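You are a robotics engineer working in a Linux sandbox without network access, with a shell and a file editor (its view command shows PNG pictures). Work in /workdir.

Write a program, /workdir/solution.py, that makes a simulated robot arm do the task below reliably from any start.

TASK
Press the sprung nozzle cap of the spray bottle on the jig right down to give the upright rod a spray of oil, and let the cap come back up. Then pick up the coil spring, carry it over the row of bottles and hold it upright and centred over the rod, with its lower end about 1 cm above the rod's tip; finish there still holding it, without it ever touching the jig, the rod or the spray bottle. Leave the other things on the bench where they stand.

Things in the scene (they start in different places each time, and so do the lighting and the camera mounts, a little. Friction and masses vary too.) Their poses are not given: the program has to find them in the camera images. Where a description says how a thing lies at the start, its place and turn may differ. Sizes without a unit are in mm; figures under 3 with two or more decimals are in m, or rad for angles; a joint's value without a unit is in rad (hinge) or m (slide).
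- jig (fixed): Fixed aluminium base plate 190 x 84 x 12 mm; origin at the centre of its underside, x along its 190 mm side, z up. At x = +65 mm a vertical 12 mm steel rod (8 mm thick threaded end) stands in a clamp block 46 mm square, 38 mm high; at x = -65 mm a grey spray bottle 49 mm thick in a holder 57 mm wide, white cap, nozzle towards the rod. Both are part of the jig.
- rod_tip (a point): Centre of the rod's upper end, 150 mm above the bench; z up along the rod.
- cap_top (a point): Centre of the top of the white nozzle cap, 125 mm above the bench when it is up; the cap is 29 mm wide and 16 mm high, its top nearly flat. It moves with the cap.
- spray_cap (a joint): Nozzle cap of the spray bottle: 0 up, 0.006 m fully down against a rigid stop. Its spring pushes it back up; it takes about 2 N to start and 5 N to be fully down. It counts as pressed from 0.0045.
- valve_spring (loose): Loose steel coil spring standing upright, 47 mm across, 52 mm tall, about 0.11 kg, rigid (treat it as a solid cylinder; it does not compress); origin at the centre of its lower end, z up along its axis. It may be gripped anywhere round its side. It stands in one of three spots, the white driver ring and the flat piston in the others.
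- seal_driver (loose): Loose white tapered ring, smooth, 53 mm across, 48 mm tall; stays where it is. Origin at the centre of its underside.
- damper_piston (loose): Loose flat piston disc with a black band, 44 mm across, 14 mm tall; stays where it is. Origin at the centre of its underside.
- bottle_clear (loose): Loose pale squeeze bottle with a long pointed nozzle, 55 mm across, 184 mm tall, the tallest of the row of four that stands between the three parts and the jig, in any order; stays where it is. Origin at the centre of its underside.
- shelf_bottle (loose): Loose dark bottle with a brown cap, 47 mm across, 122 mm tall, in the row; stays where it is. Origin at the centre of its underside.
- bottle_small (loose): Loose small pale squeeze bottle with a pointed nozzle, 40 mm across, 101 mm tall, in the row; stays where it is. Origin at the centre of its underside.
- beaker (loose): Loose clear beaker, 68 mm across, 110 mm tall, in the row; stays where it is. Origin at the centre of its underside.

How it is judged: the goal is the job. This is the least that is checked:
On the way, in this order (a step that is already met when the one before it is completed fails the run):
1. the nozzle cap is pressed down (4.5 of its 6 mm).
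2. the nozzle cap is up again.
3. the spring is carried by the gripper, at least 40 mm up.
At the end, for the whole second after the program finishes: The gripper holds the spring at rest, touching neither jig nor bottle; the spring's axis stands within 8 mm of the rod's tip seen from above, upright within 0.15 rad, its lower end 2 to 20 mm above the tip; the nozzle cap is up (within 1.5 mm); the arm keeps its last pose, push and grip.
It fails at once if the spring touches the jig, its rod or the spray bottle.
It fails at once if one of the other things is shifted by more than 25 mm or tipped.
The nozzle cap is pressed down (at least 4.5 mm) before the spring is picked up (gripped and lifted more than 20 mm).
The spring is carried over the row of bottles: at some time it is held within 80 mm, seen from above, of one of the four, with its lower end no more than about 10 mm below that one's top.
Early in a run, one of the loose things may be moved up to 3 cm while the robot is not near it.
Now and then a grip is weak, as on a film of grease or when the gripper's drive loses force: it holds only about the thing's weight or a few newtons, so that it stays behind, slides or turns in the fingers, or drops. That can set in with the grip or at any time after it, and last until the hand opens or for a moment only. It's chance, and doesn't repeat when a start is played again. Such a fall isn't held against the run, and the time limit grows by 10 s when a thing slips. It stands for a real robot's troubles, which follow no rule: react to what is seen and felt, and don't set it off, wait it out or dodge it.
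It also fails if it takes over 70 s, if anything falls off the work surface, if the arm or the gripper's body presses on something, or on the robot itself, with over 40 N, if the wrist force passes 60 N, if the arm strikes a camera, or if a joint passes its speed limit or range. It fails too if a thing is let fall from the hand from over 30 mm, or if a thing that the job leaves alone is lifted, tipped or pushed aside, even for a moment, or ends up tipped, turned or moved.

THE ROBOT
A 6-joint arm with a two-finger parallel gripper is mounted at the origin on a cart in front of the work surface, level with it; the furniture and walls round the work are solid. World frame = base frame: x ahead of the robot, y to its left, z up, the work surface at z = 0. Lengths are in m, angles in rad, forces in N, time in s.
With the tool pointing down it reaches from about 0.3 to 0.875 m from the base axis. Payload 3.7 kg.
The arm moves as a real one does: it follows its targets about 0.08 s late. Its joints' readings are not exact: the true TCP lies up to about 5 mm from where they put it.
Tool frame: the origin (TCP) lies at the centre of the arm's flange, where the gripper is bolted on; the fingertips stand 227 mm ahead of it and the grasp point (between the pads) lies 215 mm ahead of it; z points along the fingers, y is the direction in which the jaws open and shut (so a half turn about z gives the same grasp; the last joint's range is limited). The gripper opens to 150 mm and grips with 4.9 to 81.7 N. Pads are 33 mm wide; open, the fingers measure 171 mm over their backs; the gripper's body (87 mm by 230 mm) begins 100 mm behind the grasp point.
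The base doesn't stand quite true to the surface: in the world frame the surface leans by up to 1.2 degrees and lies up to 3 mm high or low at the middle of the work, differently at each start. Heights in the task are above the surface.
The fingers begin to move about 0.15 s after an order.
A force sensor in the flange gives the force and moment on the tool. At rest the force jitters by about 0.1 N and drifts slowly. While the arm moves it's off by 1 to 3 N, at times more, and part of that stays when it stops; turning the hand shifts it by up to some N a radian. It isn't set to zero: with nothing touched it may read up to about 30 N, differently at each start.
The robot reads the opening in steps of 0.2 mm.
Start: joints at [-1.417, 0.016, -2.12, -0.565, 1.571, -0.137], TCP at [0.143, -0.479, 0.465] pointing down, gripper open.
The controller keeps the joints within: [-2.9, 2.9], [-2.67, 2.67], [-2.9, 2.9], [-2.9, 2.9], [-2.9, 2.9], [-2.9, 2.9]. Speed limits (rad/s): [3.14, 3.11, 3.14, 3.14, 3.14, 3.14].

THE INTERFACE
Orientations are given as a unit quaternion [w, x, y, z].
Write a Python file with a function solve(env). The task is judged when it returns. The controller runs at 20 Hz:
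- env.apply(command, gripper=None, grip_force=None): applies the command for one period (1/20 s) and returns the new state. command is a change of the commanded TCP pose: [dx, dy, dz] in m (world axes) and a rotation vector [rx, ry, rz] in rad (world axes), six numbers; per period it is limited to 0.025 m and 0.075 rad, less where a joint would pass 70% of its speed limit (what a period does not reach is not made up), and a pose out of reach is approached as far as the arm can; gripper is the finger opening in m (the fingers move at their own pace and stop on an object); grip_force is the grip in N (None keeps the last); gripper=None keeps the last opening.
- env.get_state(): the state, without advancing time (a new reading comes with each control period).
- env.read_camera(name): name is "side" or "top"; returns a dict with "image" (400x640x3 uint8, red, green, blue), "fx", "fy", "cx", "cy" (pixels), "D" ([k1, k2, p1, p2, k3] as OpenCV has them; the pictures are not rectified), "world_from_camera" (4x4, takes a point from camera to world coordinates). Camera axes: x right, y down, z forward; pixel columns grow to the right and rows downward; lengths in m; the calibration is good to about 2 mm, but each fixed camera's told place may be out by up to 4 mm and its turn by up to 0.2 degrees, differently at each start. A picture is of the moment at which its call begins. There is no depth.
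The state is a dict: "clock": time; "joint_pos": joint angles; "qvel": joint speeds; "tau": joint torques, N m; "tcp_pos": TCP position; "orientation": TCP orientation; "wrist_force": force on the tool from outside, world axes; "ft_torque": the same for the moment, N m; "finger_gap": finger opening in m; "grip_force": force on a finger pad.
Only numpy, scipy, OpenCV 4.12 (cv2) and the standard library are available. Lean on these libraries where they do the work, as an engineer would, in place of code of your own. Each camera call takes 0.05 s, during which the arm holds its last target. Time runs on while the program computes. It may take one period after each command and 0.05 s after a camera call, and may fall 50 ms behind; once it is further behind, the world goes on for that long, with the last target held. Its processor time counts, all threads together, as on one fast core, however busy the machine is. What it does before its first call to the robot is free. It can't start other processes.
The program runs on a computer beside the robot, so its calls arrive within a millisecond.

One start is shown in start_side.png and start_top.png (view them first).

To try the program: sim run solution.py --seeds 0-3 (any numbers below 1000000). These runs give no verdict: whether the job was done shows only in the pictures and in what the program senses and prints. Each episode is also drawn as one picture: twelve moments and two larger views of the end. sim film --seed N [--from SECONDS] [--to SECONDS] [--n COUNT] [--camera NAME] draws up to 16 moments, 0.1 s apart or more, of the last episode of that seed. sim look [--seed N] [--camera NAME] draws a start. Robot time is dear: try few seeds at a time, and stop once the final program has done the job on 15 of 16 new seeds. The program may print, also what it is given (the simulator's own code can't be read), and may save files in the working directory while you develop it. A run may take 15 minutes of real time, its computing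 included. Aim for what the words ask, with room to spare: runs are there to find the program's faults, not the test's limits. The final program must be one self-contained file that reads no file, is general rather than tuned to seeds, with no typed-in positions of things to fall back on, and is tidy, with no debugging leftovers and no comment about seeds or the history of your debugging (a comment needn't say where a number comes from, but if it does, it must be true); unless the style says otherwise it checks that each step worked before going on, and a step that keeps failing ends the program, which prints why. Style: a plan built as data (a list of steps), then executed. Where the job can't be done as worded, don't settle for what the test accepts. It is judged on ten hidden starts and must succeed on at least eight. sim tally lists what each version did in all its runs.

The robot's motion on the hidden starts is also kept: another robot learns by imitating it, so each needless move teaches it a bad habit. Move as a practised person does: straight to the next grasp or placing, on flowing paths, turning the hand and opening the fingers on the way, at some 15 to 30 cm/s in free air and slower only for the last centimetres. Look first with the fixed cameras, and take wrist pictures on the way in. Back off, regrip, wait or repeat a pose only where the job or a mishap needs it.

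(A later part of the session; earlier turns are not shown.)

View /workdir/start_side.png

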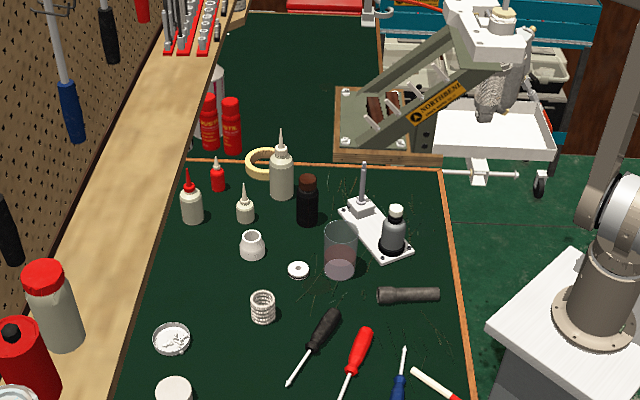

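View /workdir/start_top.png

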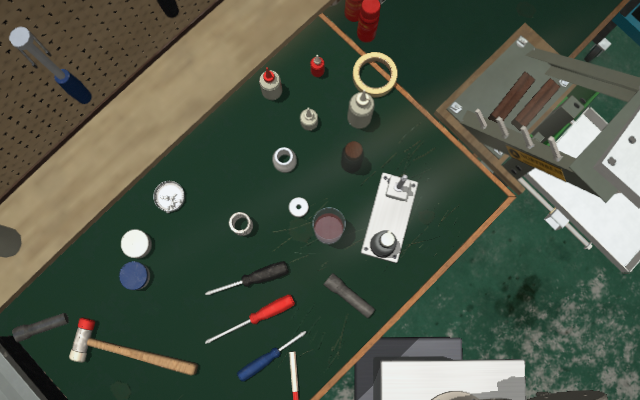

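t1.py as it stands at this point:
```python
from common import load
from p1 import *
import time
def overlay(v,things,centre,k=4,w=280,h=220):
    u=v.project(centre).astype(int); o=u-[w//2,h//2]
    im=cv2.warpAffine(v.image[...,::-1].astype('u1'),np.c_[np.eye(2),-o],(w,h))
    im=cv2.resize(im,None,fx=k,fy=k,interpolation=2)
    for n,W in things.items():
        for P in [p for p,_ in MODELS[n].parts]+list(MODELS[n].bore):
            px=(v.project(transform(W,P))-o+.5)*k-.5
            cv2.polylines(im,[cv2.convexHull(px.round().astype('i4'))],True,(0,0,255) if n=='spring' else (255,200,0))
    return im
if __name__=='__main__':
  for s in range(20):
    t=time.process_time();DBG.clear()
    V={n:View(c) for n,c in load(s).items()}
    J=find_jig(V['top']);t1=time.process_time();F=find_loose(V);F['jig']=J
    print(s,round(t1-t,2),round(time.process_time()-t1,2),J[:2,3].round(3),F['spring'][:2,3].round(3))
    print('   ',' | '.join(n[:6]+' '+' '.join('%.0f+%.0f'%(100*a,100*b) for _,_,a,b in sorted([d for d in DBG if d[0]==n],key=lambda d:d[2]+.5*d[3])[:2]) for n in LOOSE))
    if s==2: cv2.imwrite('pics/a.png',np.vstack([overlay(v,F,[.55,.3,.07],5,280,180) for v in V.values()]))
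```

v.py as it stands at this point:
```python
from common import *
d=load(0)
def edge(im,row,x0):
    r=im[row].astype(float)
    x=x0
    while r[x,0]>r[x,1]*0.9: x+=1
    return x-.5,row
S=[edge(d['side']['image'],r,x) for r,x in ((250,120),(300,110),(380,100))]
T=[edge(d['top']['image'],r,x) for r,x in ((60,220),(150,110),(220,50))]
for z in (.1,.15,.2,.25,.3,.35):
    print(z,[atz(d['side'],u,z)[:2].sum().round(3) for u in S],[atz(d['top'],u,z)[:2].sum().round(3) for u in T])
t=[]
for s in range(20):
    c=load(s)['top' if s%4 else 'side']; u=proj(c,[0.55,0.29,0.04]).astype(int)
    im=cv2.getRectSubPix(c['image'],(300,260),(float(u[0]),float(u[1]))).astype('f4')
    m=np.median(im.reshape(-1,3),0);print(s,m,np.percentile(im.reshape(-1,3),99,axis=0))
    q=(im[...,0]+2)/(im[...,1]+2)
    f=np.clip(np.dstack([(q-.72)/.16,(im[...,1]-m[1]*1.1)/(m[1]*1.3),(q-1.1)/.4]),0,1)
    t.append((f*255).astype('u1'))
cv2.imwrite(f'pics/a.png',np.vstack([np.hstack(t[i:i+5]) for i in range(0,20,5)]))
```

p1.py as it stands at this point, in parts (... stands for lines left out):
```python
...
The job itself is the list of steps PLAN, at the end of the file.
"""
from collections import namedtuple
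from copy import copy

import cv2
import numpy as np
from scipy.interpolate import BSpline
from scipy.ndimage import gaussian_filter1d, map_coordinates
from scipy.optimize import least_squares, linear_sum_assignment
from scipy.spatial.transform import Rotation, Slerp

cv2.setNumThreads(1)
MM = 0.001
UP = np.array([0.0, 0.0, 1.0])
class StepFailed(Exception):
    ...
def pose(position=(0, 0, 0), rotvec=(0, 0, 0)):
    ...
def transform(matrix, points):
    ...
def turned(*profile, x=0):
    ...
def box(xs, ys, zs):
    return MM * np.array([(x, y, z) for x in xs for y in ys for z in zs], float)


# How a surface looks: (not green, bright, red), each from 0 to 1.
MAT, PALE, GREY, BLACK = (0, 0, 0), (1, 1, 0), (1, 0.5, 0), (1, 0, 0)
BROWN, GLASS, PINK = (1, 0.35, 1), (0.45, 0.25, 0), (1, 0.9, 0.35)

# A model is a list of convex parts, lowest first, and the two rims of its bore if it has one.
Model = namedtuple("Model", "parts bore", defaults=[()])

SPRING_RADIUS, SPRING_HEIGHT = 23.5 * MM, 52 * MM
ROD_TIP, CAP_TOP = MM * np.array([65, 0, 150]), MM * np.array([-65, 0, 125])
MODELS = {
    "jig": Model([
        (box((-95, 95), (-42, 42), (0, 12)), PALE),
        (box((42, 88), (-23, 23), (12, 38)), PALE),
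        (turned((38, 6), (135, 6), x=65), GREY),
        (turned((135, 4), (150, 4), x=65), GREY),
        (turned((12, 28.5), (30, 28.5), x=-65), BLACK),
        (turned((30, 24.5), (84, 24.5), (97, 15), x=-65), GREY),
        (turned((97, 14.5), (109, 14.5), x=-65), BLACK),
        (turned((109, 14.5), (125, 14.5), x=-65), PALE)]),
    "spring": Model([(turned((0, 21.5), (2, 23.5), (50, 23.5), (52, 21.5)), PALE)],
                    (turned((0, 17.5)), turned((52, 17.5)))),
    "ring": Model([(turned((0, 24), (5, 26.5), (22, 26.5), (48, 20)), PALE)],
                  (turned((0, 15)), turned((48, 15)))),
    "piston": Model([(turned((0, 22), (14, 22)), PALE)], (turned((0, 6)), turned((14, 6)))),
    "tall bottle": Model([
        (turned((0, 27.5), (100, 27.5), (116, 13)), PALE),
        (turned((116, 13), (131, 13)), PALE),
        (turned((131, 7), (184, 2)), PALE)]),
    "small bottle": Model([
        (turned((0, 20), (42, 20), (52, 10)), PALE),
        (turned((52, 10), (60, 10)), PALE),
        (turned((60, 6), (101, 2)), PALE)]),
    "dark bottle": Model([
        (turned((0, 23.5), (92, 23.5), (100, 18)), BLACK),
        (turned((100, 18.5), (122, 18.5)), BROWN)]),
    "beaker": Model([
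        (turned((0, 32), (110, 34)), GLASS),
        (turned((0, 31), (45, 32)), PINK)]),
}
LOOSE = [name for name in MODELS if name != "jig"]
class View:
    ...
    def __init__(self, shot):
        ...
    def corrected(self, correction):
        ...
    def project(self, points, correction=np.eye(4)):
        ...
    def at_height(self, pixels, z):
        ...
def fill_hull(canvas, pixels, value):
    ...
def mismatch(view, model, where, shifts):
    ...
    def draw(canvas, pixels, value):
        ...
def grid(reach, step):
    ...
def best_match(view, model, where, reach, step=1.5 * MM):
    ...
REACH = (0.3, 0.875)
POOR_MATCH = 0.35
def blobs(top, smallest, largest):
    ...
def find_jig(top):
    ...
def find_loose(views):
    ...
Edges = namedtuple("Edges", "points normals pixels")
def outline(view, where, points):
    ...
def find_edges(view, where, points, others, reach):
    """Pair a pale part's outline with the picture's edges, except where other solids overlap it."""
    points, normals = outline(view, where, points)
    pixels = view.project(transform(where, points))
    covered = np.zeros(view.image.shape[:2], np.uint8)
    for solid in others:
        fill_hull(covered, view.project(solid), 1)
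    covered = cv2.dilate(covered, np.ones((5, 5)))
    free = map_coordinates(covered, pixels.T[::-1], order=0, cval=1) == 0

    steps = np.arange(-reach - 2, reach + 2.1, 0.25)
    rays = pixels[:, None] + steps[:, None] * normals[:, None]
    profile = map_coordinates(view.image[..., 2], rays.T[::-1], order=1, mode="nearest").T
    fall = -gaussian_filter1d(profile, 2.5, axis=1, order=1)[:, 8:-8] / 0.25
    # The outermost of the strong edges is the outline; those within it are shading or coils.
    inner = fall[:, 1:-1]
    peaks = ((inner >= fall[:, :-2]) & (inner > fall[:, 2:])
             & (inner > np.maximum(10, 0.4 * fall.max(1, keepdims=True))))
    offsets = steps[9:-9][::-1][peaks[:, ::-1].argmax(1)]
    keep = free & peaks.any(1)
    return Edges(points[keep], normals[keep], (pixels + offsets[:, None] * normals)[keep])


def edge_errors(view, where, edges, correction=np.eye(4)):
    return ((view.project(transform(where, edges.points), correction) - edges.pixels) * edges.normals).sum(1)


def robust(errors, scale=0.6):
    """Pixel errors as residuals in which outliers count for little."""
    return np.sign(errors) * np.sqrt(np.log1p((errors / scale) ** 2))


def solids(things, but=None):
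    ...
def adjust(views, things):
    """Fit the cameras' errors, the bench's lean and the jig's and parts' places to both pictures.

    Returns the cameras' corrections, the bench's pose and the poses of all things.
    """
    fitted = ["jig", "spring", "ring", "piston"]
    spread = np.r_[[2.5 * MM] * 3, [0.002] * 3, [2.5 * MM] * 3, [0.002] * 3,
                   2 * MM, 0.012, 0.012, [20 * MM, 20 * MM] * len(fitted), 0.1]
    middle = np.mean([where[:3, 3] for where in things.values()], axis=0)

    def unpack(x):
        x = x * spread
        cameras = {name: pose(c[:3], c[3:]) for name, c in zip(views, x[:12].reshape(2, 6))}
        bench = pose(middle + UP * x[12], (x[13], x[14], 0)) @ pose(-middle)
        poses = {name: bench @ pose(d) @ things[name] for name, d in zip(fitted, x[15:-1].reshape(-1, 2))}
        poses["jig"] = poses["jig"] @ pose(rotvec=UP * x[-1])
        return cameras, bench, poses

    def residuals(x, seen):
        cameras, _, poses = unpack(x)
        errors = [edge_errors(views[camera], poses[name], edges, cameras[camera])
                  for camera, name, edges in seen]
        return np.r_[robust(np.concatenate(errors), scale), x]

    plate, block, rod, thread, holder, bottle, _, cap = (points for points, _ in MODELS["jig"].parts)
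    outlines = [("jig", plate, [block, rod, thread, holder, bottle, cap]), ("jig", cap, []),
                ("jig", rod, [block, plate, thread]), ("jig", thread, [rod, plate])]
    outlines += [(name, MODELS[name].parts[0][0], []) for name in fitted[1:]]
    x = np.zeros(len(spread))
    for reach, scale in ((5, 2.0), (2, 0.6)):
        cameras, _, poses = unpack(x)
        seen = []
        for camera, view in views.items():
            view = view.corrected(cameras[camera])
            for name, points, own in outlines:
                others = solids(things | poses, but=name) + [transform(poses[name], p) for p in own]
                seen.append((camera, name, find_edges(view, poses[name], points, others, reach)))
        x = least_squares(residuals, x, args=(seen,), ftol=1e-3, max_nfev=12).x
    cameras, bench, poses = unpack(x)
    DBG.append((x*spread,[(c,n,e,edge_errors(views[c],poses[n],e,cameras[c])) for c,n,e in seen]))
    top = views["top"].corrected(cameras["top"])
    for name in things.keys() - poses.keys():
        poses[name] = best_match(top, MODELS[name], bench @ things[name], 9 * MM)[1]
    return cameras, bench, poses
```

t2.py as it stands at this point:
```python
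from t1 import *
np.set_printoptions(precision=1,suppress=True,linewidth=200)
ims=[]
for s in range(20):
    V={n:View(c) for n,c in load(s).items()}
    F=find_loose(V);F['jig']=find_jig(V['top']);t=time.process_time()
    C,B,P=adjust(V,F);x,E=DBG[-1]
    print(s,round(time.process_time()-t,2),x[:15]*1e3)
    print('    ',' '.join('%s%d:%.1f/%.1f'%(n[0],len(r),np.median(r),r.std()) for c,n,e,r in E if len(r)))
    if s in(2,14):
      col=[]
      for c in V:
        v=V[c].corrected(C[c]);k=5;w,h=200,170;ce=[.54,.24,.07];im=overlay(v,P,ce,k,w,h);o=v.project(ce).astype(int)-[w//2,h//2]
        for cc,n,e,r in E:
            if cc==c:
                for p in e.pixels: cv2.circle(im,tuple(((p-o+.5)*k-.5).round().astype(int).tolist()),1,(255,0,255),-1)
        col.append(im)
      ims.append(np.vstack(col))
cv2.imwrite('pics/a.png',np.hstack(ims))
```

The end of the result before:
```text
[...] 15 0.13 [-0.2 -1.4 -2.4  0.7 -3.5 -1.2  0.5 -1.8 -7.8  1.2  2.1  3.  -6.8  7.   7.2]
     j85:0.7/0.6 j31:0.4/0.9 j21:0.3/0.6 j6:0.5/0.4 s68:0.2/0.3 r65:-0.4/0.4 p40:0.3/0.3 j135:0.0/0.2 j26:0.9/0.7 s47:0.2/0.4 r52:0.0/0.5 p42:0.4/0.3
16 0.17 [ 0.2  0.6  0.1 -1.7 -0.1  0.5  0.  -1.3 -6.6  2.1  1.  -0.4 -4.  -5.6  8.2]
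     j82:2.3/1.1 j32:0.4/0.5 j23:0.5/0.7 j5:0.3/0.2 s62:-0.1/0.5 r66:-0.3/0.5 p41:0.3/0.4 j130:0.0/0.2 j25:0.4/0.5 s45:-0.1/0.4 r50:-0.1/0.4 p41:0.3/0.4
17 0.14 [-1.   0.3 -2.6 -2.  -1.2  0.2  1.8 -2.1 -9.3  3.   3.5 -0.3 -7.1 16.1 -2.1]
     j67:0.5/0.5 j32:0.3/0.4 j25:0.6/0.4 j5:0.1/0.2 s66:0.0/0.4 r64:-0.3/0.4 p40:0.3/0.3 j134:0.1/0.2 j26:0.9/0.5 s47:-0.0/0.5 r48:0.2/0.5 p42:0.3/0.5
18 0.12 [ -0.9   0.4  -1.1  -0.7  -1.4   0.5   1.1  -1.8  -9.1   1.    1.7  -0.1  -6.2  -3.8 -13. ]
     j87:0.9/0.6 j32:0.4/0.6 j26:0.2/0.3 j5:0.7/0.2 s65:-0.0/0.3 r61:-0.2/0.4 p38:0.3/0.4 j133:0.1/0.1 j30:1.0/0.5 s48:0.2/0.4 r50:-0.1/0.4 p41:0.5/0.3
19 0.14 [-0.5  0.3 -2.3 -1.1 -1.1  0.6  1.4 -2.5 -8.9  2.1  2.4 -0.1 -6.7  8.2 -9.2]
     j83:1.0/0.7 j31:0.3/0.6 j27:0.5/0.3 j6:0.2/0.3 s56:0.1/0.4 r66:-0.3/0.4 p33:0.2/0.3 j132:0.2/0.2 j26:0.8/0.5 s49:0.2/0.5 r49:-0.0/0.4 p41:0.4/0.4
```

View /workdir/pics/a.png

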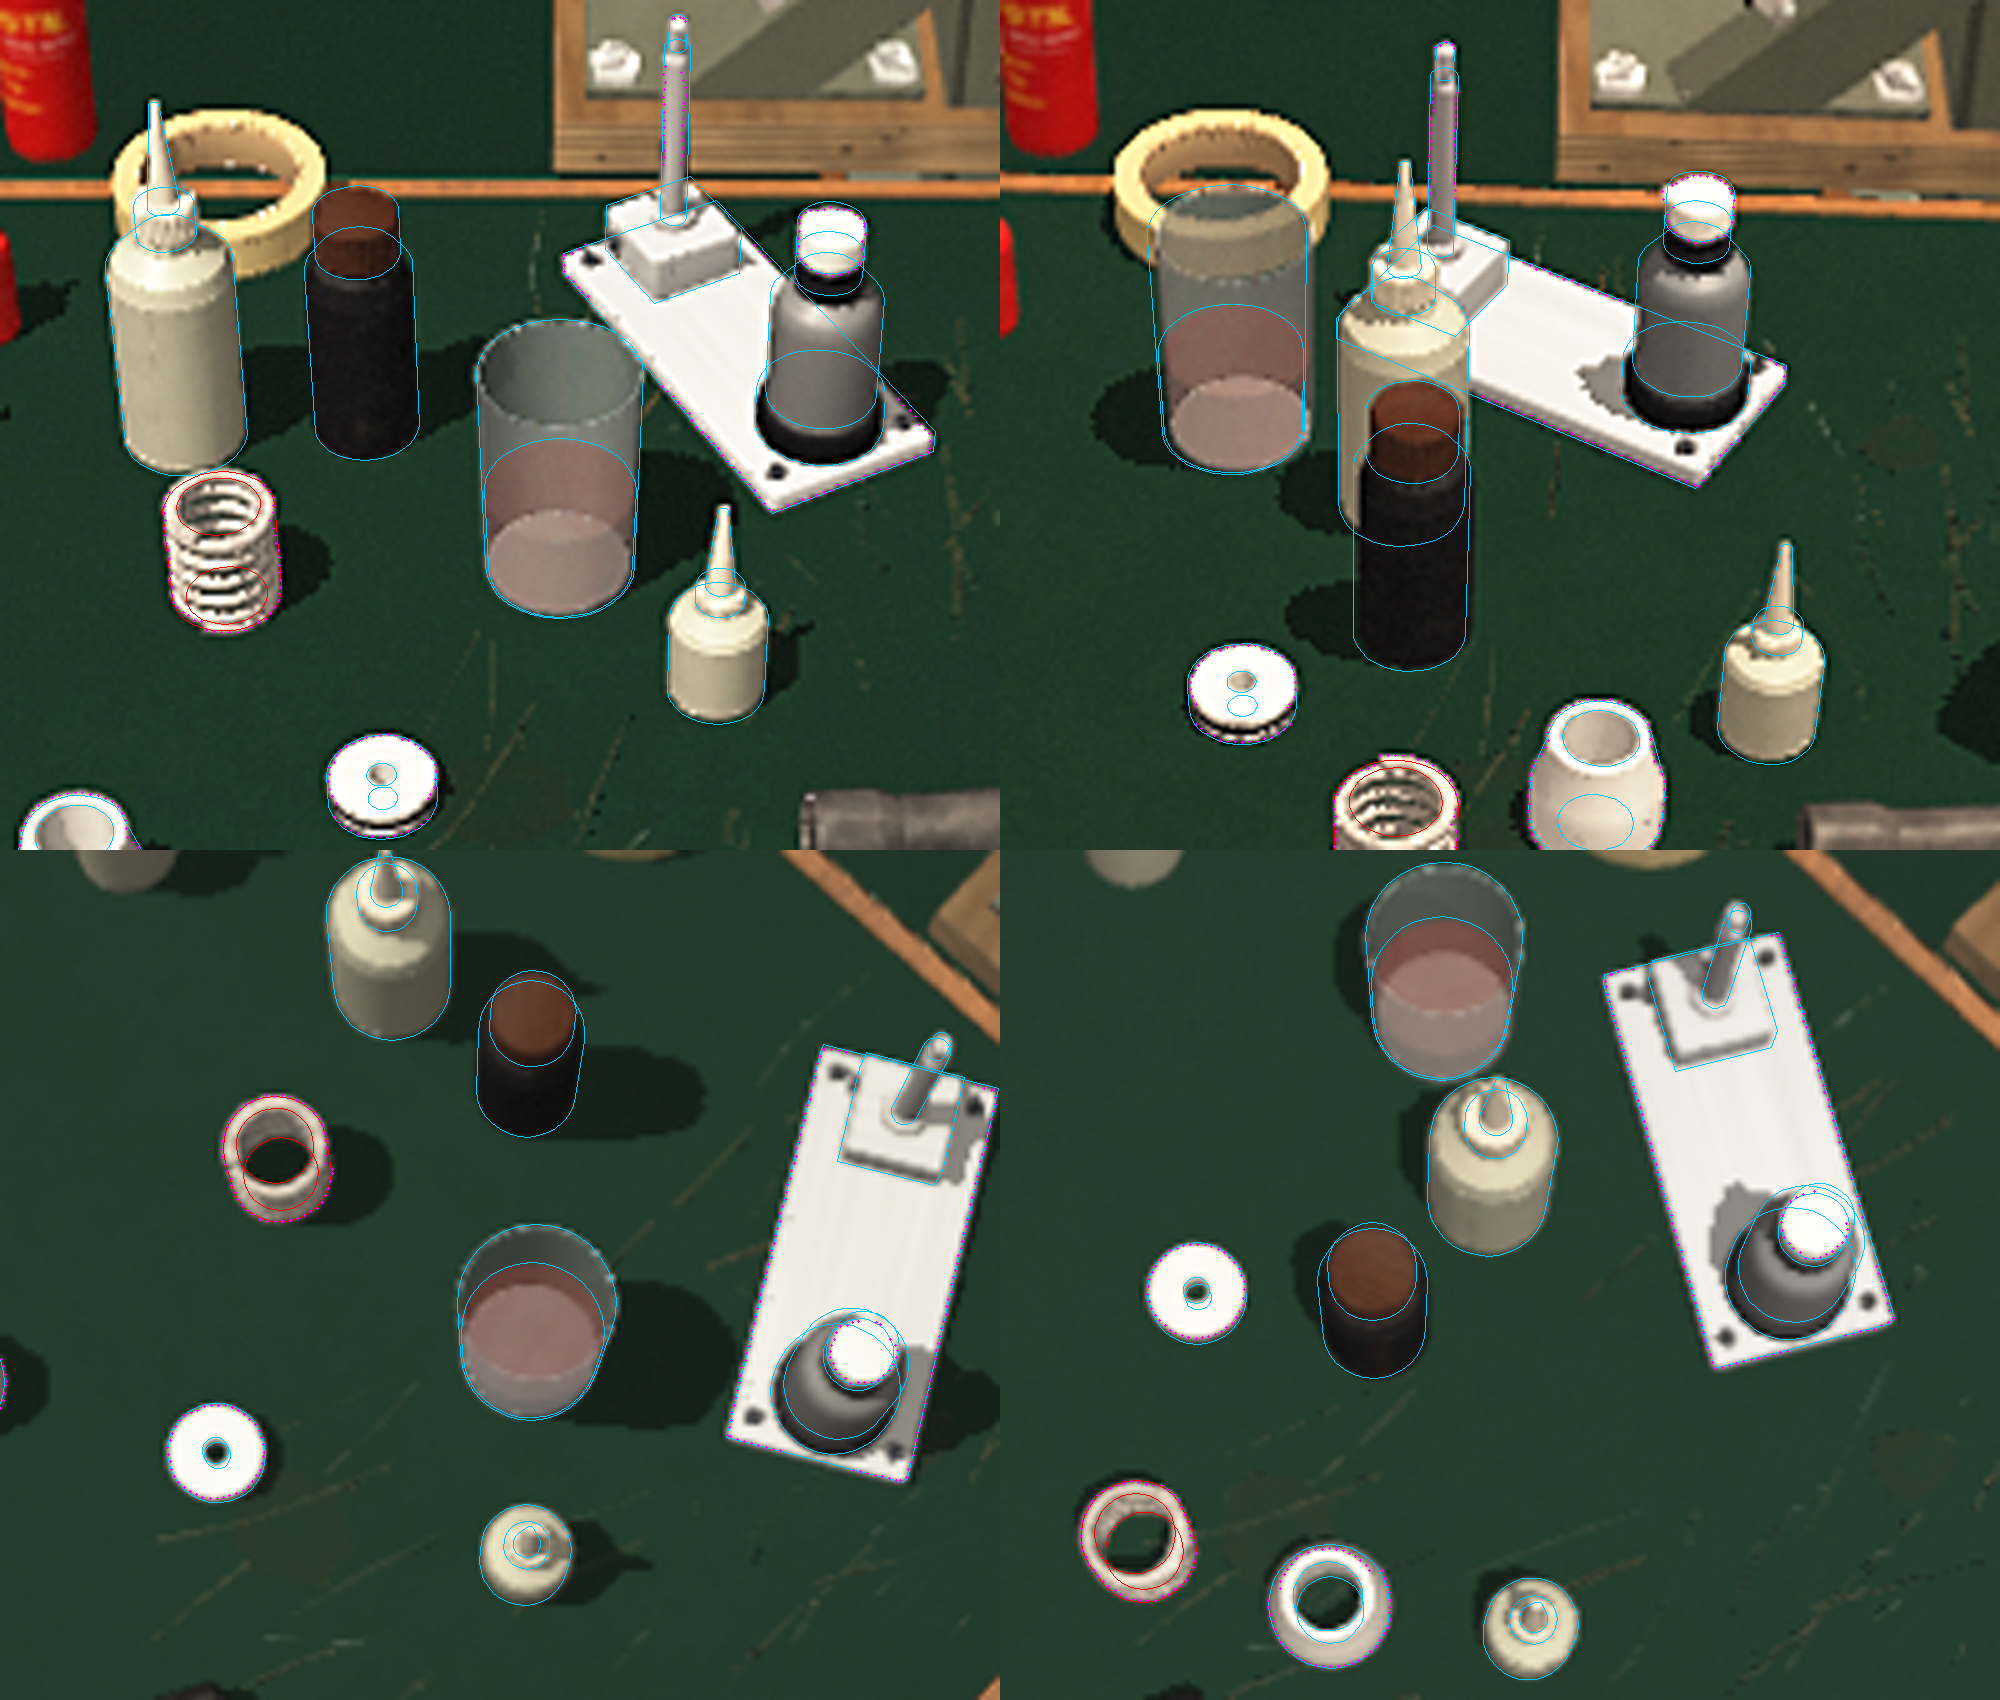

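```bash
cd /workdir; cat > ed.py <<'E'
class F:
    def __init__(s,p): s.p=p;s.s=open(p).read()
    def __call__(s,a,b):
        assert s.s.count(a)==1,(s.s.count(a),a)
        s.s=s.s.replace(a,b);open(s.p,'w').write(s.s)
E
python3 - <<'E'
from ed import F
R=F('p1.py')
R("np.maximum(10, 0.4 * fall","np.maximum(8, 0.2 * fall")
R("np.r_[robust(np.concatenate(errors), scale), x]","np.r_[0.5 * robust(np.concatenate([unbiased(e) for e in errors]), scale), x]")
R('''def robust(''','''def unbiased(errors):
    """Errors less their common part: blur and bevels make a whole outline seem larger or smaller."""
    return errors - errors.sum() / (len(errors) + 3)


def robust(''')
R("((5, 2.0), (2, 0.6))","((5, 2.0), (3, 1.0), (2, 0.6))")
R("turned((109, 14.5), (125, 14.5), x=-65)","turned((109, 14), (123, 14), (125, 12), x=-65)")
R("from scipy.interpolate import BSpline\n","")
E
OMP_NUM_THREADS=1 python3 t2.py
cat > p2.py <<'E'


# ---------------------------------------------------------------- moving

PERIOD = 0.05
GRASP_DEPTH, TIP_DEPTH = 215 * MM, 12 * MM  # flange to grasp point, grasp point to fingertips
SPEED, SLOW, ACCELERATION, TURN_RATE = 0.28, 0.06, 0.8, 1.2


def pointing_down(yaw):
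    return Rotation.from_euler("xz", [np.pi, yaw])


def rounded(corners, leg=70 * MM):
    """Points about 2 mm apart along a line through some corners, with the corners rounded off."""
    corners = np.array(corners)
    lengths = np.linalg.norm(np.diff(corners, axis=0), axis=1) + 1e-9
    shares = np.minimum(leg / lengths, 0.5)
    shares[[0, -1]] = np.minimum(leg / lengths[[0, -1]], 0.9)
    t = np.linspace(0, 1, 60)[:, None]
    line = [corners[:1]]
    for k, (before, corner, after) in enumerate(zip(corners, corners[1:], corners[2:])):
        line.append(corner + (1 - t) ** 2 * shares[k] * (before - corner)
                    + t ** 2 * shares[k + 1] * (after - corner))
    line = np.vstack(line + [corners[-1:]])
    along = distances(line)
    return resample(line, along, np.linspace(0, along[-1], max(20, int(along[-1] / (2 * MM)))))


def distances(line):
    return np.r_[0, np.cumsum(np.linalg.norm(np.diff(line, axis=0), axis=1) + 1e-9)]


def resample(rows, old, new):
    return np.column_stack([np.interp(new, old, column) for column in rows.T])


def schedule(line, angle, end_speed):
    """Place and share of the turn for each control period. The hand turns while it goes sideways."""
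    along = distances(line)
    step = np.diff(along)
    sideways = distances(line[:, :2])
    turn = (1 - np.cos(np.pi * sideways / sideways[-1])) / 2
    bend = np.linalg.norm(np.gradient(np.gradient(line, along, axis=0), along, axis=0), axis=1)
    speed = np.minimum(np.sqrt(1.5 * ACCELERATION / (bend + 1e-6)),
                       TURN_RATE / (angle * np.abs(np.gradient(turn, along)) + 1e-6))
    speed = np.minimum(speed, np.where(along[-1] - along < 10 * MM, SLOW, SPEED))
    speed[0], speed[-1] = 0, end_speed
    for k in range(len(step)):
        speed[k + 1] = min(speed[k + 1], np.sqrt(speed[k] ** 2 + 2 * ACCELERATION * step[k]))
    for k in reversed(range(len(step))):
        speed[k] = min(speed[k], np.sqrt(speed[k + 1] ** 2 + 2 * ACCELERATION * step[k]))
    times = np.r_[0, np.cumsum(2 * step / (speed[1:] + speed[:-1]))]
    return resample(np.c_[line, turn], times, np.linspace(0, times[-1], int(times[-1] / PERIOD) + 2)[1:])


class Arm:
    """Moves the grasp point, and remembers the pose it last commanded."""

    def __init__(self, env):
        self.env = env
        self.state = env.get_state()
        self.position, self.rotation = self.hand[:3, 3], Rotation.from_matrix(self.hand[:3, :3])

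    @property
    def hand(self):
        """The measured pose of the tool, taken at the grasp point."""
        rotation = Rotation.from_quat(np.roll(self.state["orientation"], -1))
        return pose(self.state["tcp_pos"], rotation.as_rotvec()) @ pose(UP * GRASP_DEPTH)

    def command(self, position, rotation, **grip):
        shift = position - self.position + GRASP_DEPTH * (rotation.apply(UP) - self.rotation.apply(UP))
        self.state = self.env.apply(np.r_[shift, (rotation * self.rotation.inv()).as_rotvec()], **grip)
        self.position, self.rotation = position, rotation

    def hold(self, periods=1, **grip):
        for _ in range(periods):
            self.command(self.position, self.rotation, **grip)

    def path(self, corners, rotation, end_speed=0.0):
        """Poses, one for each period, of a flowing move from here through some corners."""
        angle = (rotation * self.rotation.inv()).magnitude()
        rows = schedule(rounded([self.position, *corners]), angle, end_speed)
        turning = Slerp([0, 1], Rotation.concatenate([self.rotation, rotation]))
        return list(zip(rows[:, :3], turning(rows[:, 3].clip(0, 1))))

    def follow(self, path, **grip):
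        for position, rotation in path:
            self.command(position, rotation, **grip)
E
cat > x3.py <<'E'

import pickle
def solve(env):
    np.set_printoptions(precision=4,suppress=True)
    arm=Arm(env);L=[]
    def look():
        d={n:env.read_camera(n) for n in('side','top')};L.append((d,arm.hand,arm.state));return {n:View(c) for n,c in d.items()}
    V=look();T=find_loose(V);T['jig']=find_jig(V['top']);C,B,P=adjust(V,T)
    cap=transform(P['jig'],CAP_TOP);tip=transform(P['jig'],ROD_TIP);sp=P['spring'][:3,3]
    print(env.get_state()['clock'],cap,tip,sp)
    R=pointing_down(-.45)
    arm.follow(arm.path([[.33,-.14,.25],[*cap[:2],.24],cap+UP*.022],R,.02),gripper=0.,grip_force=40)
    f0=arm.state['wrist_force'][2]
    for i in range(60):
        arm.command(arm.position-UP*.0006,R);f=arm.state['wrist_force'][2]-f0
        print('%.2f %.1f %.1f %.2f'%(arm.state['clock'],1e3*(arm.position[2]-cap[2])-12,1e3*(arm.hand[2,3]-cap[2])-12,f))
        if f>9:break
    look()
    for i in range(14):
        arm.command(arm.position+UP*.001,R);f=arm.state['wrist_force'][2]-f0
        print('%.2f %.1f %.1f %.2f'%(arm.state['clock'],1e3*(arm.position[2]-cap[2])-12,1e3*(arm.hand[2,3]-cap[2])-12,f))
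    arm.follow(arm.path([[*cap[:2],.23],[*sp[:2],.23],sp+UP*.13],R),gripper=.078);arm.hold(3);V=look()
    c,W=best_match(V['side'].corrected(C['side']),MODELS['spring'],P['spring'],.04);sp=W[:3,3];print(c,sp)
    arm.follow(arm.path([sp+UP*.1,sp+UP*.03],R))
    for i in range(14):
        arm.hold(gripper=0.03,grip_force=40);print(arm.state['finger_gap'],arm.state['grip_force'],arm.state['wrist_force'])
    look()
    for i,p in enumerate(arm.path([[*sp[:2],.25],[*tip[:2],.25],tip+UP*.06],R)):
        arm.command(*p)
        if i%3==0:print(arm.hand[:3,3],arm.state['finger_gap'],arm.state['grip_force'],arm.state['wrist_force'])
    arm.hold(4);look();print(arm.hand[:3,3]-arm.position)
    arm.follow(arm.path([tip+UP*.042],R));arm.hold(4);look()
    pickle.dump((L,C,B,P),open('data/x.pkl','wb'))
E
cat p1.py p2.py x3.py > x.py; sim run x.py --seeds 2
cat > v.py <<'E'
from t1 import *
import pickle
L,C,B,P=pickle.load(open('data/x.pkl','rb'))
cv2.imwrite('pics/a.png',np.vstack([np.hstack([overlay(View(d[n]).corrected(C[n]),{'spring':pose(H[:3,3]-UP*.03)} if i>2 else {},H[:3,3]+UP*.03,4,100,150) for i,(d,H,st) in enumerate(L) if i]) for n in C]))
cv2.imwrite('pics/b.png',np.vstack([np.hstack([L[i][0][n]['image'][...,::-1] for n in C]) for i in (1,2,5)]))
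E
python3 v.py
```

View /workdir/pics/a.png

View /workdir/pics/b.png

```text
0 0.16 [-0.5 -2.  -0.4  1.7 -0.3  0.4 -0.3  1.   0.4 -1.  -0.1 -0.4 -0.8  8.5 -0.9]
     j83:0.8/0.2 j32:0.2/0.2 j27:0.2/0.1 j5:0.7/0.1 s46:-0.2/0.4 r70:-0.3/0.4 p45:0.3/0.3 j133:-0.0/0.2 j29:0.4/0.2 s50:-0.0/0.3 r52:-0.0/0.3 p43:0.5/0.3
1 0.16 [-0.9  1.  -0.6 -1.  -0.9  0.2  1.3 -0.2 -0.7  0.5  1.2 -0.  -0.2 -2.5 13. ]
     j61:0.8/0.3 j31:0.2/0.5 j27:0.2/0.2 j6:0.4/0.4 s51:0.2/0.3 r53:-0.2/0.4 p45:0.5/0.3 j135:0.3/0.2 j29:0.6/0.3 s50:0.0/0.3 r52:0.0/0.4 p43:0.5/0.2
2 0.16 [ 1.  -1.3 -0.7  1.3  1.3  0.2 -0.8 -0.3  0.6  0.1 -0.7 -0.5 -0.6 12.3 -6.1]
     j70:0.7/0.2 j30:0.0/0.2 j28:0.7/0.2 j5:0.7/0.3 s52:0.2/0.4 r66:-0.3/0.4 p44:0.5/0.3 j133:0.2/0.2 j27:0.7/0.4 s50:-0.0/0.3 r51:-0.1/0.3 p42:0.5/0.3
3 0.15 [  0.4  -0.1   0.8  -0.4  -0.2  -1.   -0.7   0.   -1.2   0.1  -0.4   1.   -0.5   0.  -17.5]
     j55:0.7/0.2 j30:0.1/0.4 j29:0.3/0.4 j6:0.2/0.1 s53:0.0/0.5 r57:-0.2/0.4 p44:0.5/0.3 j124:0.6/0.2 j29:0.8/0.4 s49:0.0/0.4 r51:0.1/0.5 p42:0.5/0.2
4 0.16 [ 0.5  0.1 -0.9 -0.3  0.5  0.5  0.  -0.7  0.7  0.8  0.2 -0.4  0.1 -5.3 11.1]
     j79:1.2/0.4 j30:0.3/0.4 j28:0.5/0.4 j4:0.8/0.3 s56:0.2/0.5 r51:0.0/0.4 p42:0.4/0.3 j136:0.3/0.2 j26:0.6/0.4 s48:0.0/0.4 r50:0.1/0.4 p43:0.7/0.3
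5 0.18 [ 0.3 -0.1 -0.2 -0.2  0.  -0.4 -0.2 -0.3 -0.   0.3  0.2  0.4 -0.2  8.4 -6.3]
     j42:1.3/0.4 j30:0.1/0.4 j27:0.2/0.2 j5:0.8/0.2 s65:-0.1/0.5 r68:-0.3/0.5 p43:0.4/0.3 j131:0.2/0.3 j24:0.7/0.5 s50:0.1/0.3 r47:0.2/0.4 p42:0.7/0.3
6 0.17 [ 0.4  0.4  0.4 -0.4 -0.3 -0.7 -0.3 -0.3 -0.9  0.6  0.   1.  -0.2  1.1  5.3]
     j53:0.9/0.5 j30:0.1/0.3 j27:0.2/0.1 j5:0.5/0.2 s50:0.0/0.3 r58:-0.2/0.5 p44:0.3/0.4 j130:0.0/0.2 j28:0.6/0.3 s46:0.0/0.4 r49:0.0/0.4 p42:0.7/0.3
7 0.17 [ 0.1  0.3  0.9 -0.2 -0.7 -0.5 -0.4  0.1 -0.8 -0.4  0.2  0.9  0.   7.7 -4.8]
     j72:1.4/0.5 j31:0.0/0.4 j28:0.0/0.3 j6:0.1/0.1 s69:-0.2/0.5 r66:-0.2/0.4 p38:0.5/0.3 j135:0.0/0.2 j29:0.5/0.4 s50:0.3/0.4 r52:0.0/0.4 p42:0.5/0.3
8 0.16 [-1.   1.  -0.4 -1.2 -0.7  0.6  1.1 -0.1 -0.4  0.3  1.2 -0.6  0.1 -3.8  5.2]
     j63:0.8/0.3 j31:0.3/0.5 j28:0.3/0.2 j5:0.2/0.2 s68:0.2/0.3 r62:-0.0/0.4 p42:0.5/0.3 j133:0.3/0.2 j30:0.7/0.4 s49:0.2/0.4 r48:0.0/0.4 p42:0.5/0.3
9 0.18 [ 0.  -3.2 -1.   2.6  0.5  0.8 -0.9  1.1  0.8 -0.7 -0.8 -0.9 -1.3 -5.5 11.5]
     j63:0.7/0.2 j30:0.2/0.4 j26:0.3/0.3 j5:0.8/0.4 s64:-0.1/0.4 r65:-0.2/0.4 p41:0.6/0.4 j120:0.5/0.2 j22:0.7/0.3 s49:0.0/0.4 r51:0.3/0.5 p42:0.5/0.3
10 0.16 [ 0.4 -0.8  0.2  0.9  0.4  0.4 -0.7  0.2 -0.3 -0.2 -0.5 -0.4 -0.5  3.9 10.4]
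     j64:0.8/0.2 j30:0.1/0.2 j28:0.3/0.2 j5:0.4/0.1 s57:0.0/0.3 r66:-0.2/0.4 p42:0.5/0.3 j131:0.2/0.2 j27:0.8/0.4 s47:0.2/0.6 r51:-0.0/0.4 p41:0.6/0.3
11 0.18 [ 2.6  1.2 -0.2 -1.2  2.   0.  -1.2 -2.2 -0.3  1.8 -0.9  0.1  0.  -8.3 -4.4]
     j85:0.7/0.2 j30:0.0/0.2 j28:0.3/0.2 j5:0.5/0.2 s66:0.2/0.5 r69:-0.2/0.3 p41:0.5/0.3 j135:0.3/0.2 j28:0.7/0.5 s49:0.0/0.4 r52:-0.1/0.2 p42:0.7/0.3
12 0.17 [  0.1  -0.4   0.   -0.4   0.    0.5  -0.2   0.1  -0.1  -0.2   0.1  -0.4  -0.2 -15.3 -11.9]
     j82:1.1/0.4 j31:0.1/0.3 j24:0.2/0.3 j5:0.5/0.3 s56:0.0/0.4 r65:-0.2/0.4 p44:0.4/0.4 j132:0.0/0.2 j25:0.6/0.4 s49:0.2/0.4 r48:0.4/0.4 p42:0.6/0.3
13 0.17 [-1.  -0.9  0.1  0.8 -1.  -0.   0.2  1.  -0.2 -0.8  0.3  0.2 -0.4  2.2  7.2]
     j62:0.7/0.5 j31:0.1/0.2 j27:0.2/0.1 j5:0.4/0.2 s64:-0.0/0.5 r66:-0.3/0.3 p45:0.5/0.3 j134:0.2/0.2 j25:0.6/0.3 s50:0.0/0.4 r50:-0.0/0.4 p42:0.5/0.2
14 0.16 [ 0.1  0.3 -1.2 -0.6 -0.1 -0.2  0.6 -0.6  0.7  0.5  0.6  0.2 -0.  -4.7 -7.6]
     j68:0.7/0.2 j29:0.0/0.4 j29:0.2/0.2 j5:0.3/0.3 s68:0.2/0.5 r65:-0.2/0.4 p42:0.5/0.4 j123:0.4/0.1 j24:0.6/0.6 s49:0.2/0.2 r51:0.5/0.5 p42:0.5/0.3
15 0.16 [-0.4 -0.9 -0.1  1.  -1.6 -1.2 -0.2  0.6 -0.2 -0.6  0.2  1.7 -0.5  9.6 -1.4]
     j88:1.3/0.4 j31:0.2/0.5 j24:0.4/0.5 j5:0.7/0.1 s70:0.3/0.3 r68:-0.2/0.4 p42:0.5/0.3 j135:0.3/0.2 j25:0.8/0.4 s48:0.4/0.4 r51:0.0/0.4 p42:0.5/0.3
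16 0.17 [  0.7   1.    0.6  -1.3   0.2  -0.1  -0.3  -0.7  -0.5   0.7  -0.1   0.3   0.3 -11.6   0.8]
     j52:0.7/0.6 j30:0.0/0.3 j25:0.6/0.7 j5:0.4/0.1 s62:-0.1/0.5 r66:-0.3/0.5 p41:0.5/0.3 j129:0.2/0.2 j23:0.6/0.3 s46:0.0/0.4 r50:0.0/0.4 p41:0.5/0.3
17 0.17 [-0.5  1.2 -0.5 -1.3 -0.7 -0.3  1.  -0.5  0.2  0.5  1.3  0.3  0.4 10.5 -4.3]
     j63:0.7/0.2 j30:0.1/0.3 j25:0.7/0.4 j5:0.3/0.2 s65:0.2/0.4 r64:-0.2/0.4 p41:0.5/0.2 j135:0.5/0.2 j25:0.9/0.4 s47:0.2/0.4 r49:0.5/0.5 p42:0.7/0.3
18 0.16 [ -0.4   0.4   1.4  -0.8  -0.9  -0.4  -0.3   0.5  -1.5  -0.5   0.2   0.6  -0.1  -1.2 -12. ]
     j86:1.2/0.4 j31:0.2/0.3 j27:0.3/0.2 j5:0.8/0.3 s65:0.2/0.3 r62:-0.0/0.4 p39:0.3/0.3 j133:0.3/0.2 j30:0.7/0.4 s48:0.3/0.4 r50:-0.0/0.4 p41:0.5/0.3
19 0.17 [ -0.    0.6  -0.1  -0.8  -0.5  -0.6   0.3  -0.3  -0.3   0.3   0.6   0.7   0.    5.4 -11.7]
     j68:0.9/0.5 j30:0.1/0.3 j28:0.4/0.2 j5:0.4/0.2 s58:0.3/0.4 r67:-0.2/0.4 p33:0.5/0.3 j130:0.4/0.2 j25:0.7/0.5 s47:0.3/0.3 r48:0.2/0.4 p42:0.7/0.3
seed 2: stopped at 8.18 s: the arm or the gripper's body pressed on something with over 40 N (gripper body/arm wrist3 on shelf_left_c0) (8.18 s, 0.88 s of it while the program computed)
  peaks (forces smoothed over 0.04 s; joint_speed as a share of its limit): {'wrist_N': 52.63, 'joint_speed': 0.31}
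  printed:
    0.9833 [0.4913 0.0928 0.1217] [0.616  0.0562 0.147 ] [0.6054 0.3431 0.0005]
    4.13 9.4 12.6 0.16
    4.18 8.8 11.2 0.29
    4.23 8.2 10.4 0.46
    4.28 7.6 10.1 0.60
    4.33 7.0 9.7 0.36
    4.38 6.4 9.1 0.66
    4.43 5.8 8.3 0.57
    4.48 5.2 7.5 0.55
    4.53 4.6 6.7 0.84
    4.58 4.0 5.9 0.93
    4.63 3.4 5.2 0.56
    4.68 2.8 4.5 0.65
    4.73 2.2 3.9 0.72
    4.78 1.6 3.2 0.03
    4.83 1.0 2.6 0.20
    4.88 0.4 2.0 0.33
    4.93 -0.2 1.4 0.13
    4.98 -0.8 0.8 -0.44
    5.03 -1.4 0.2 -0.62
    5.08 -2.0 -0.4 -0.41
    5.13 -2.6 -1.1 -0.21
    5.18 -3.2 -1.7 -0.27
    5.23 -3.8 -2.3 0.11
    5.28 -4.4 -2.8 2.45
    5.33 -5.0 -3.3 2.18
    5.38 -5.6 -3.9 2.47
    5.43 -6.2 -4.5 3.38
    5.48 -6.8 -5.1 3.29
    5.53 -7.4 -5.7 3.66
    5.58 -8.0 -6.3 4.25
    5.63 -8.6 -6.9 4.30
    5.68 -9.2 -7.5 4.50
    5.73 -9.8 -8.1 5.05
    5.78 -10.4 -8.7 6.13
    5.83 -11.0 -9.0 19.87
    5.98 -10.0 -9.2 29.69
    6.03 -9.0 -9.1 24.23
    6.08 -8.0 -8.8 9.93
    6.13 -7.0 -8.3 4.79
    6.18 -6.0 -7.6 4.14
    6.23 -5.0 -6.7 3.65
    6.28 -4.0 -5.7 2.65
    6.33 -3.0 -4.6 2.00
    6.38 -2.0 -3.5 1.42
    6.43 -1.0 -2.4 0.25
    6.48 0.0 -1.7 -0.93
    6.53 1.0 -0.8 -0.75
    6.58 2.0 0.3 -1.03
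    6.63 3.0 1.5 -0.71
seed 2 drawn, picture: /workdir/pics/film_22_2.png
1 run
Traceback (most recent call last):
  File "/workdir/v.py", line 3, in <module>
    L,C,B,P=pickle.load(open('data/x.pkl','rb'))
                        ~~~~^^^^^^^^^^^^^^^^^^^
FileNotFoundError: [Errno 2] No such file or directory: 'data/x.pkl'
```

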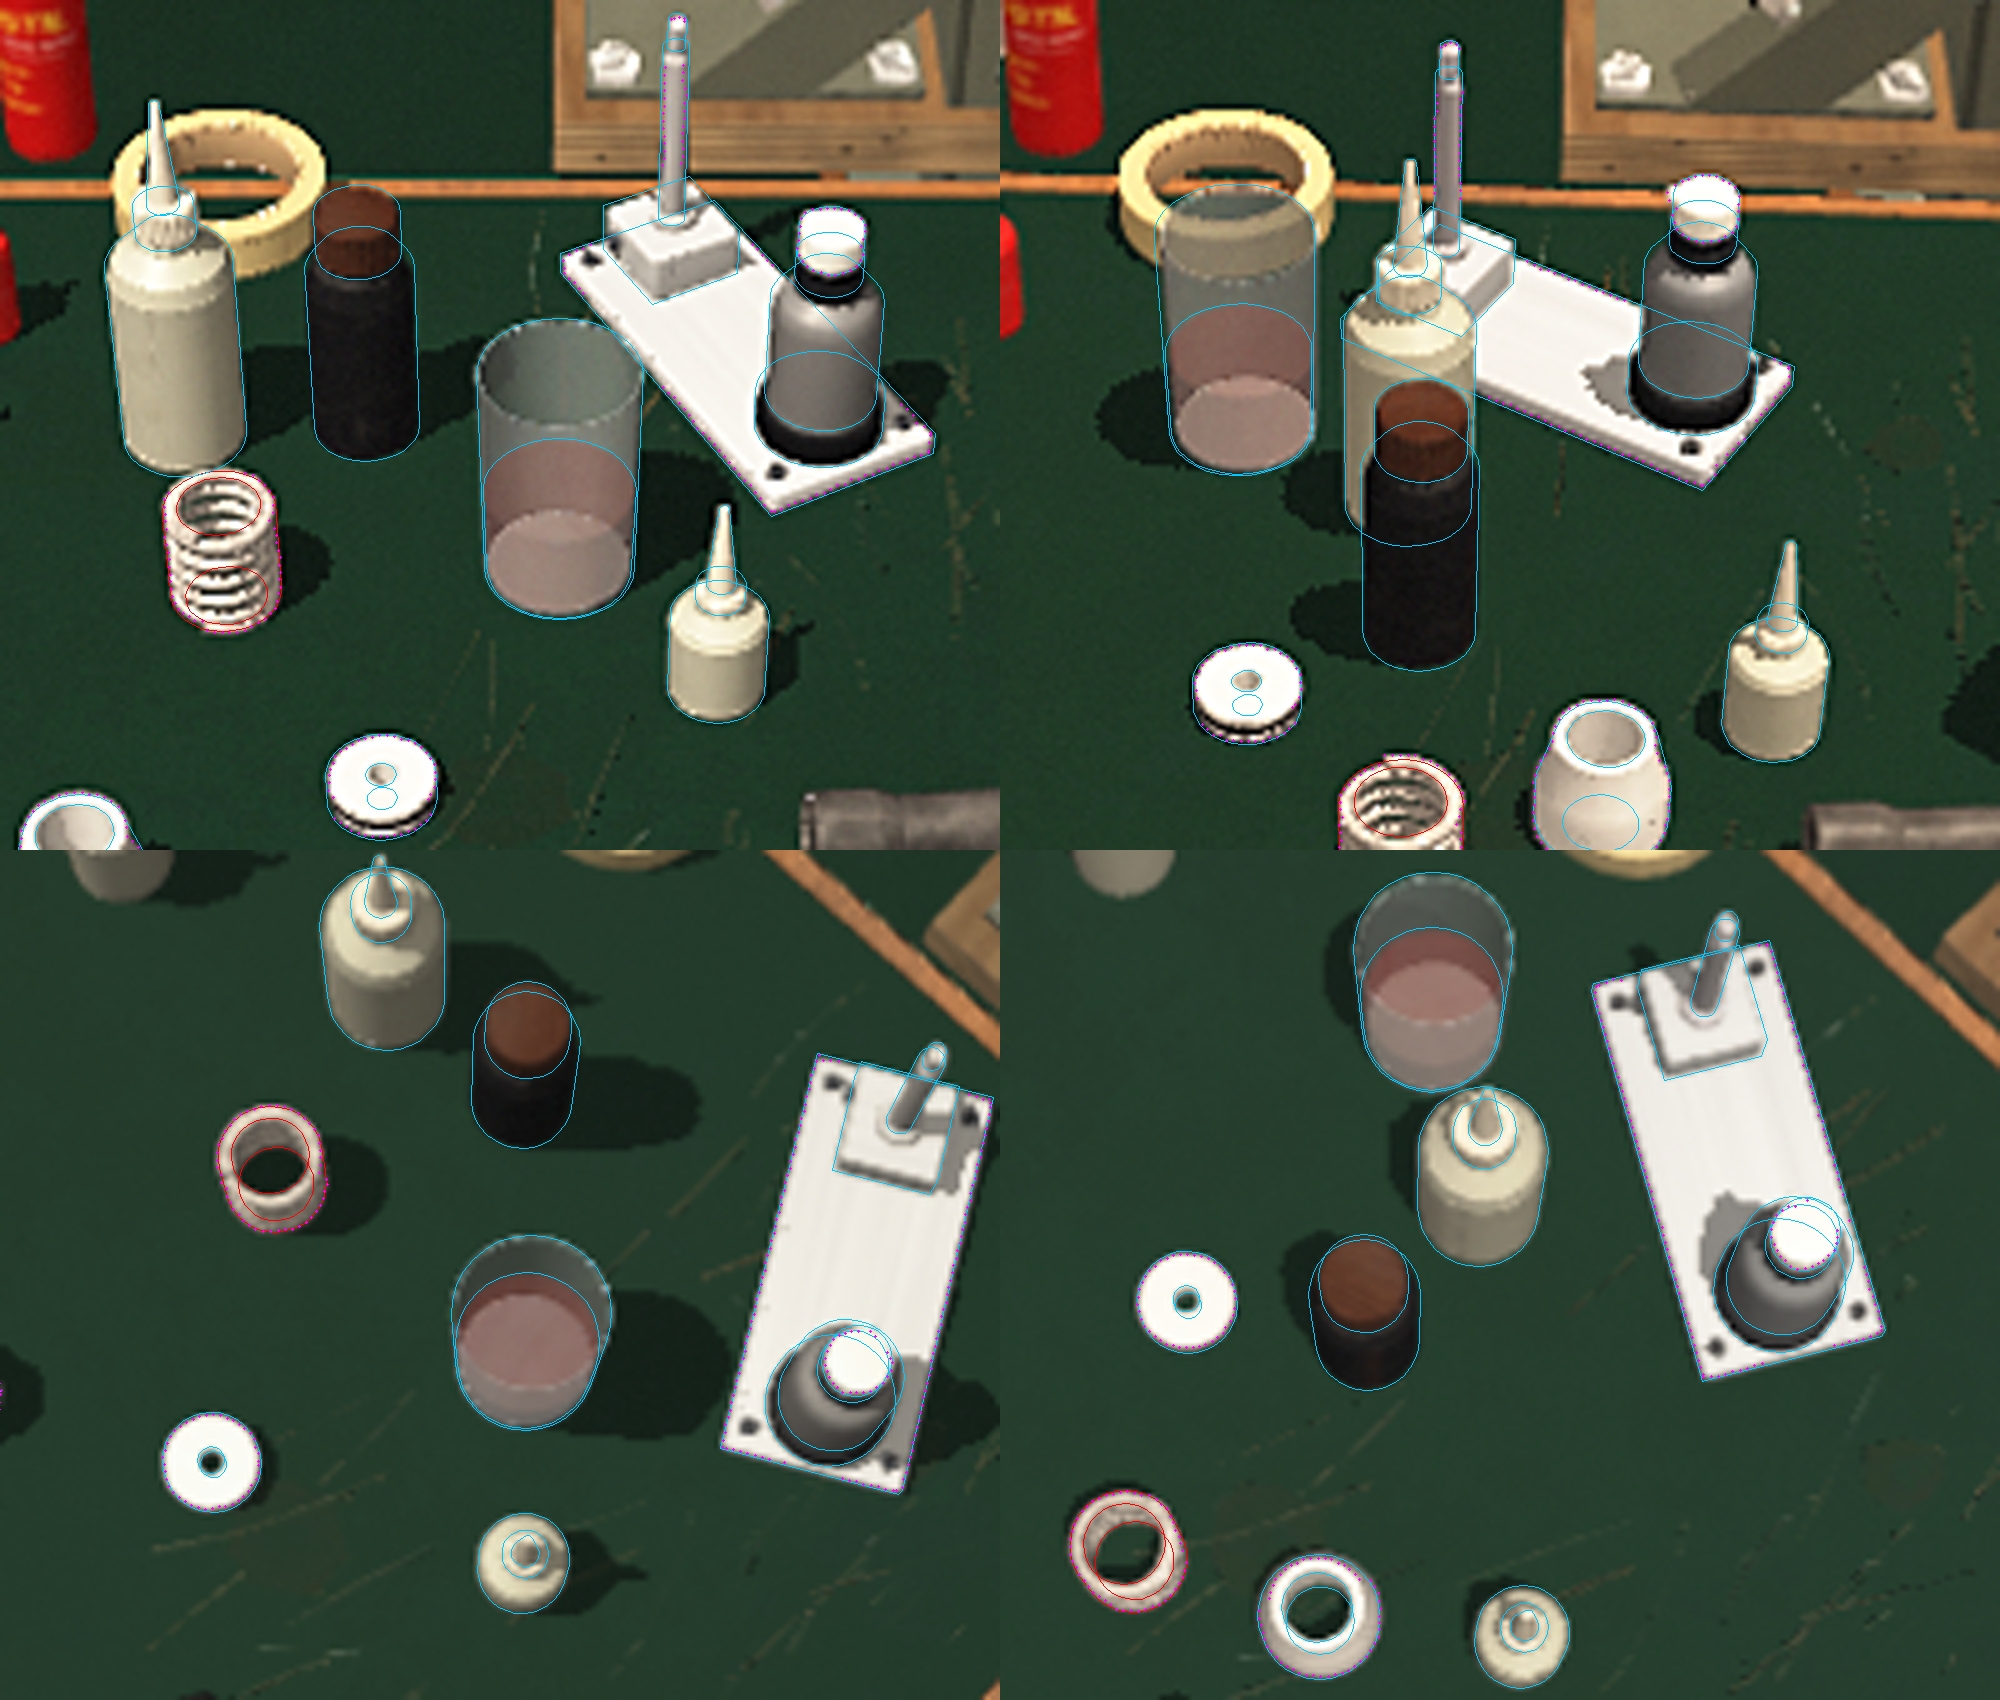

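```text
The path /workdir/pics/b.png does not exist. Please provide a valid path.
```

View /workdir/pics/film_22_2.png

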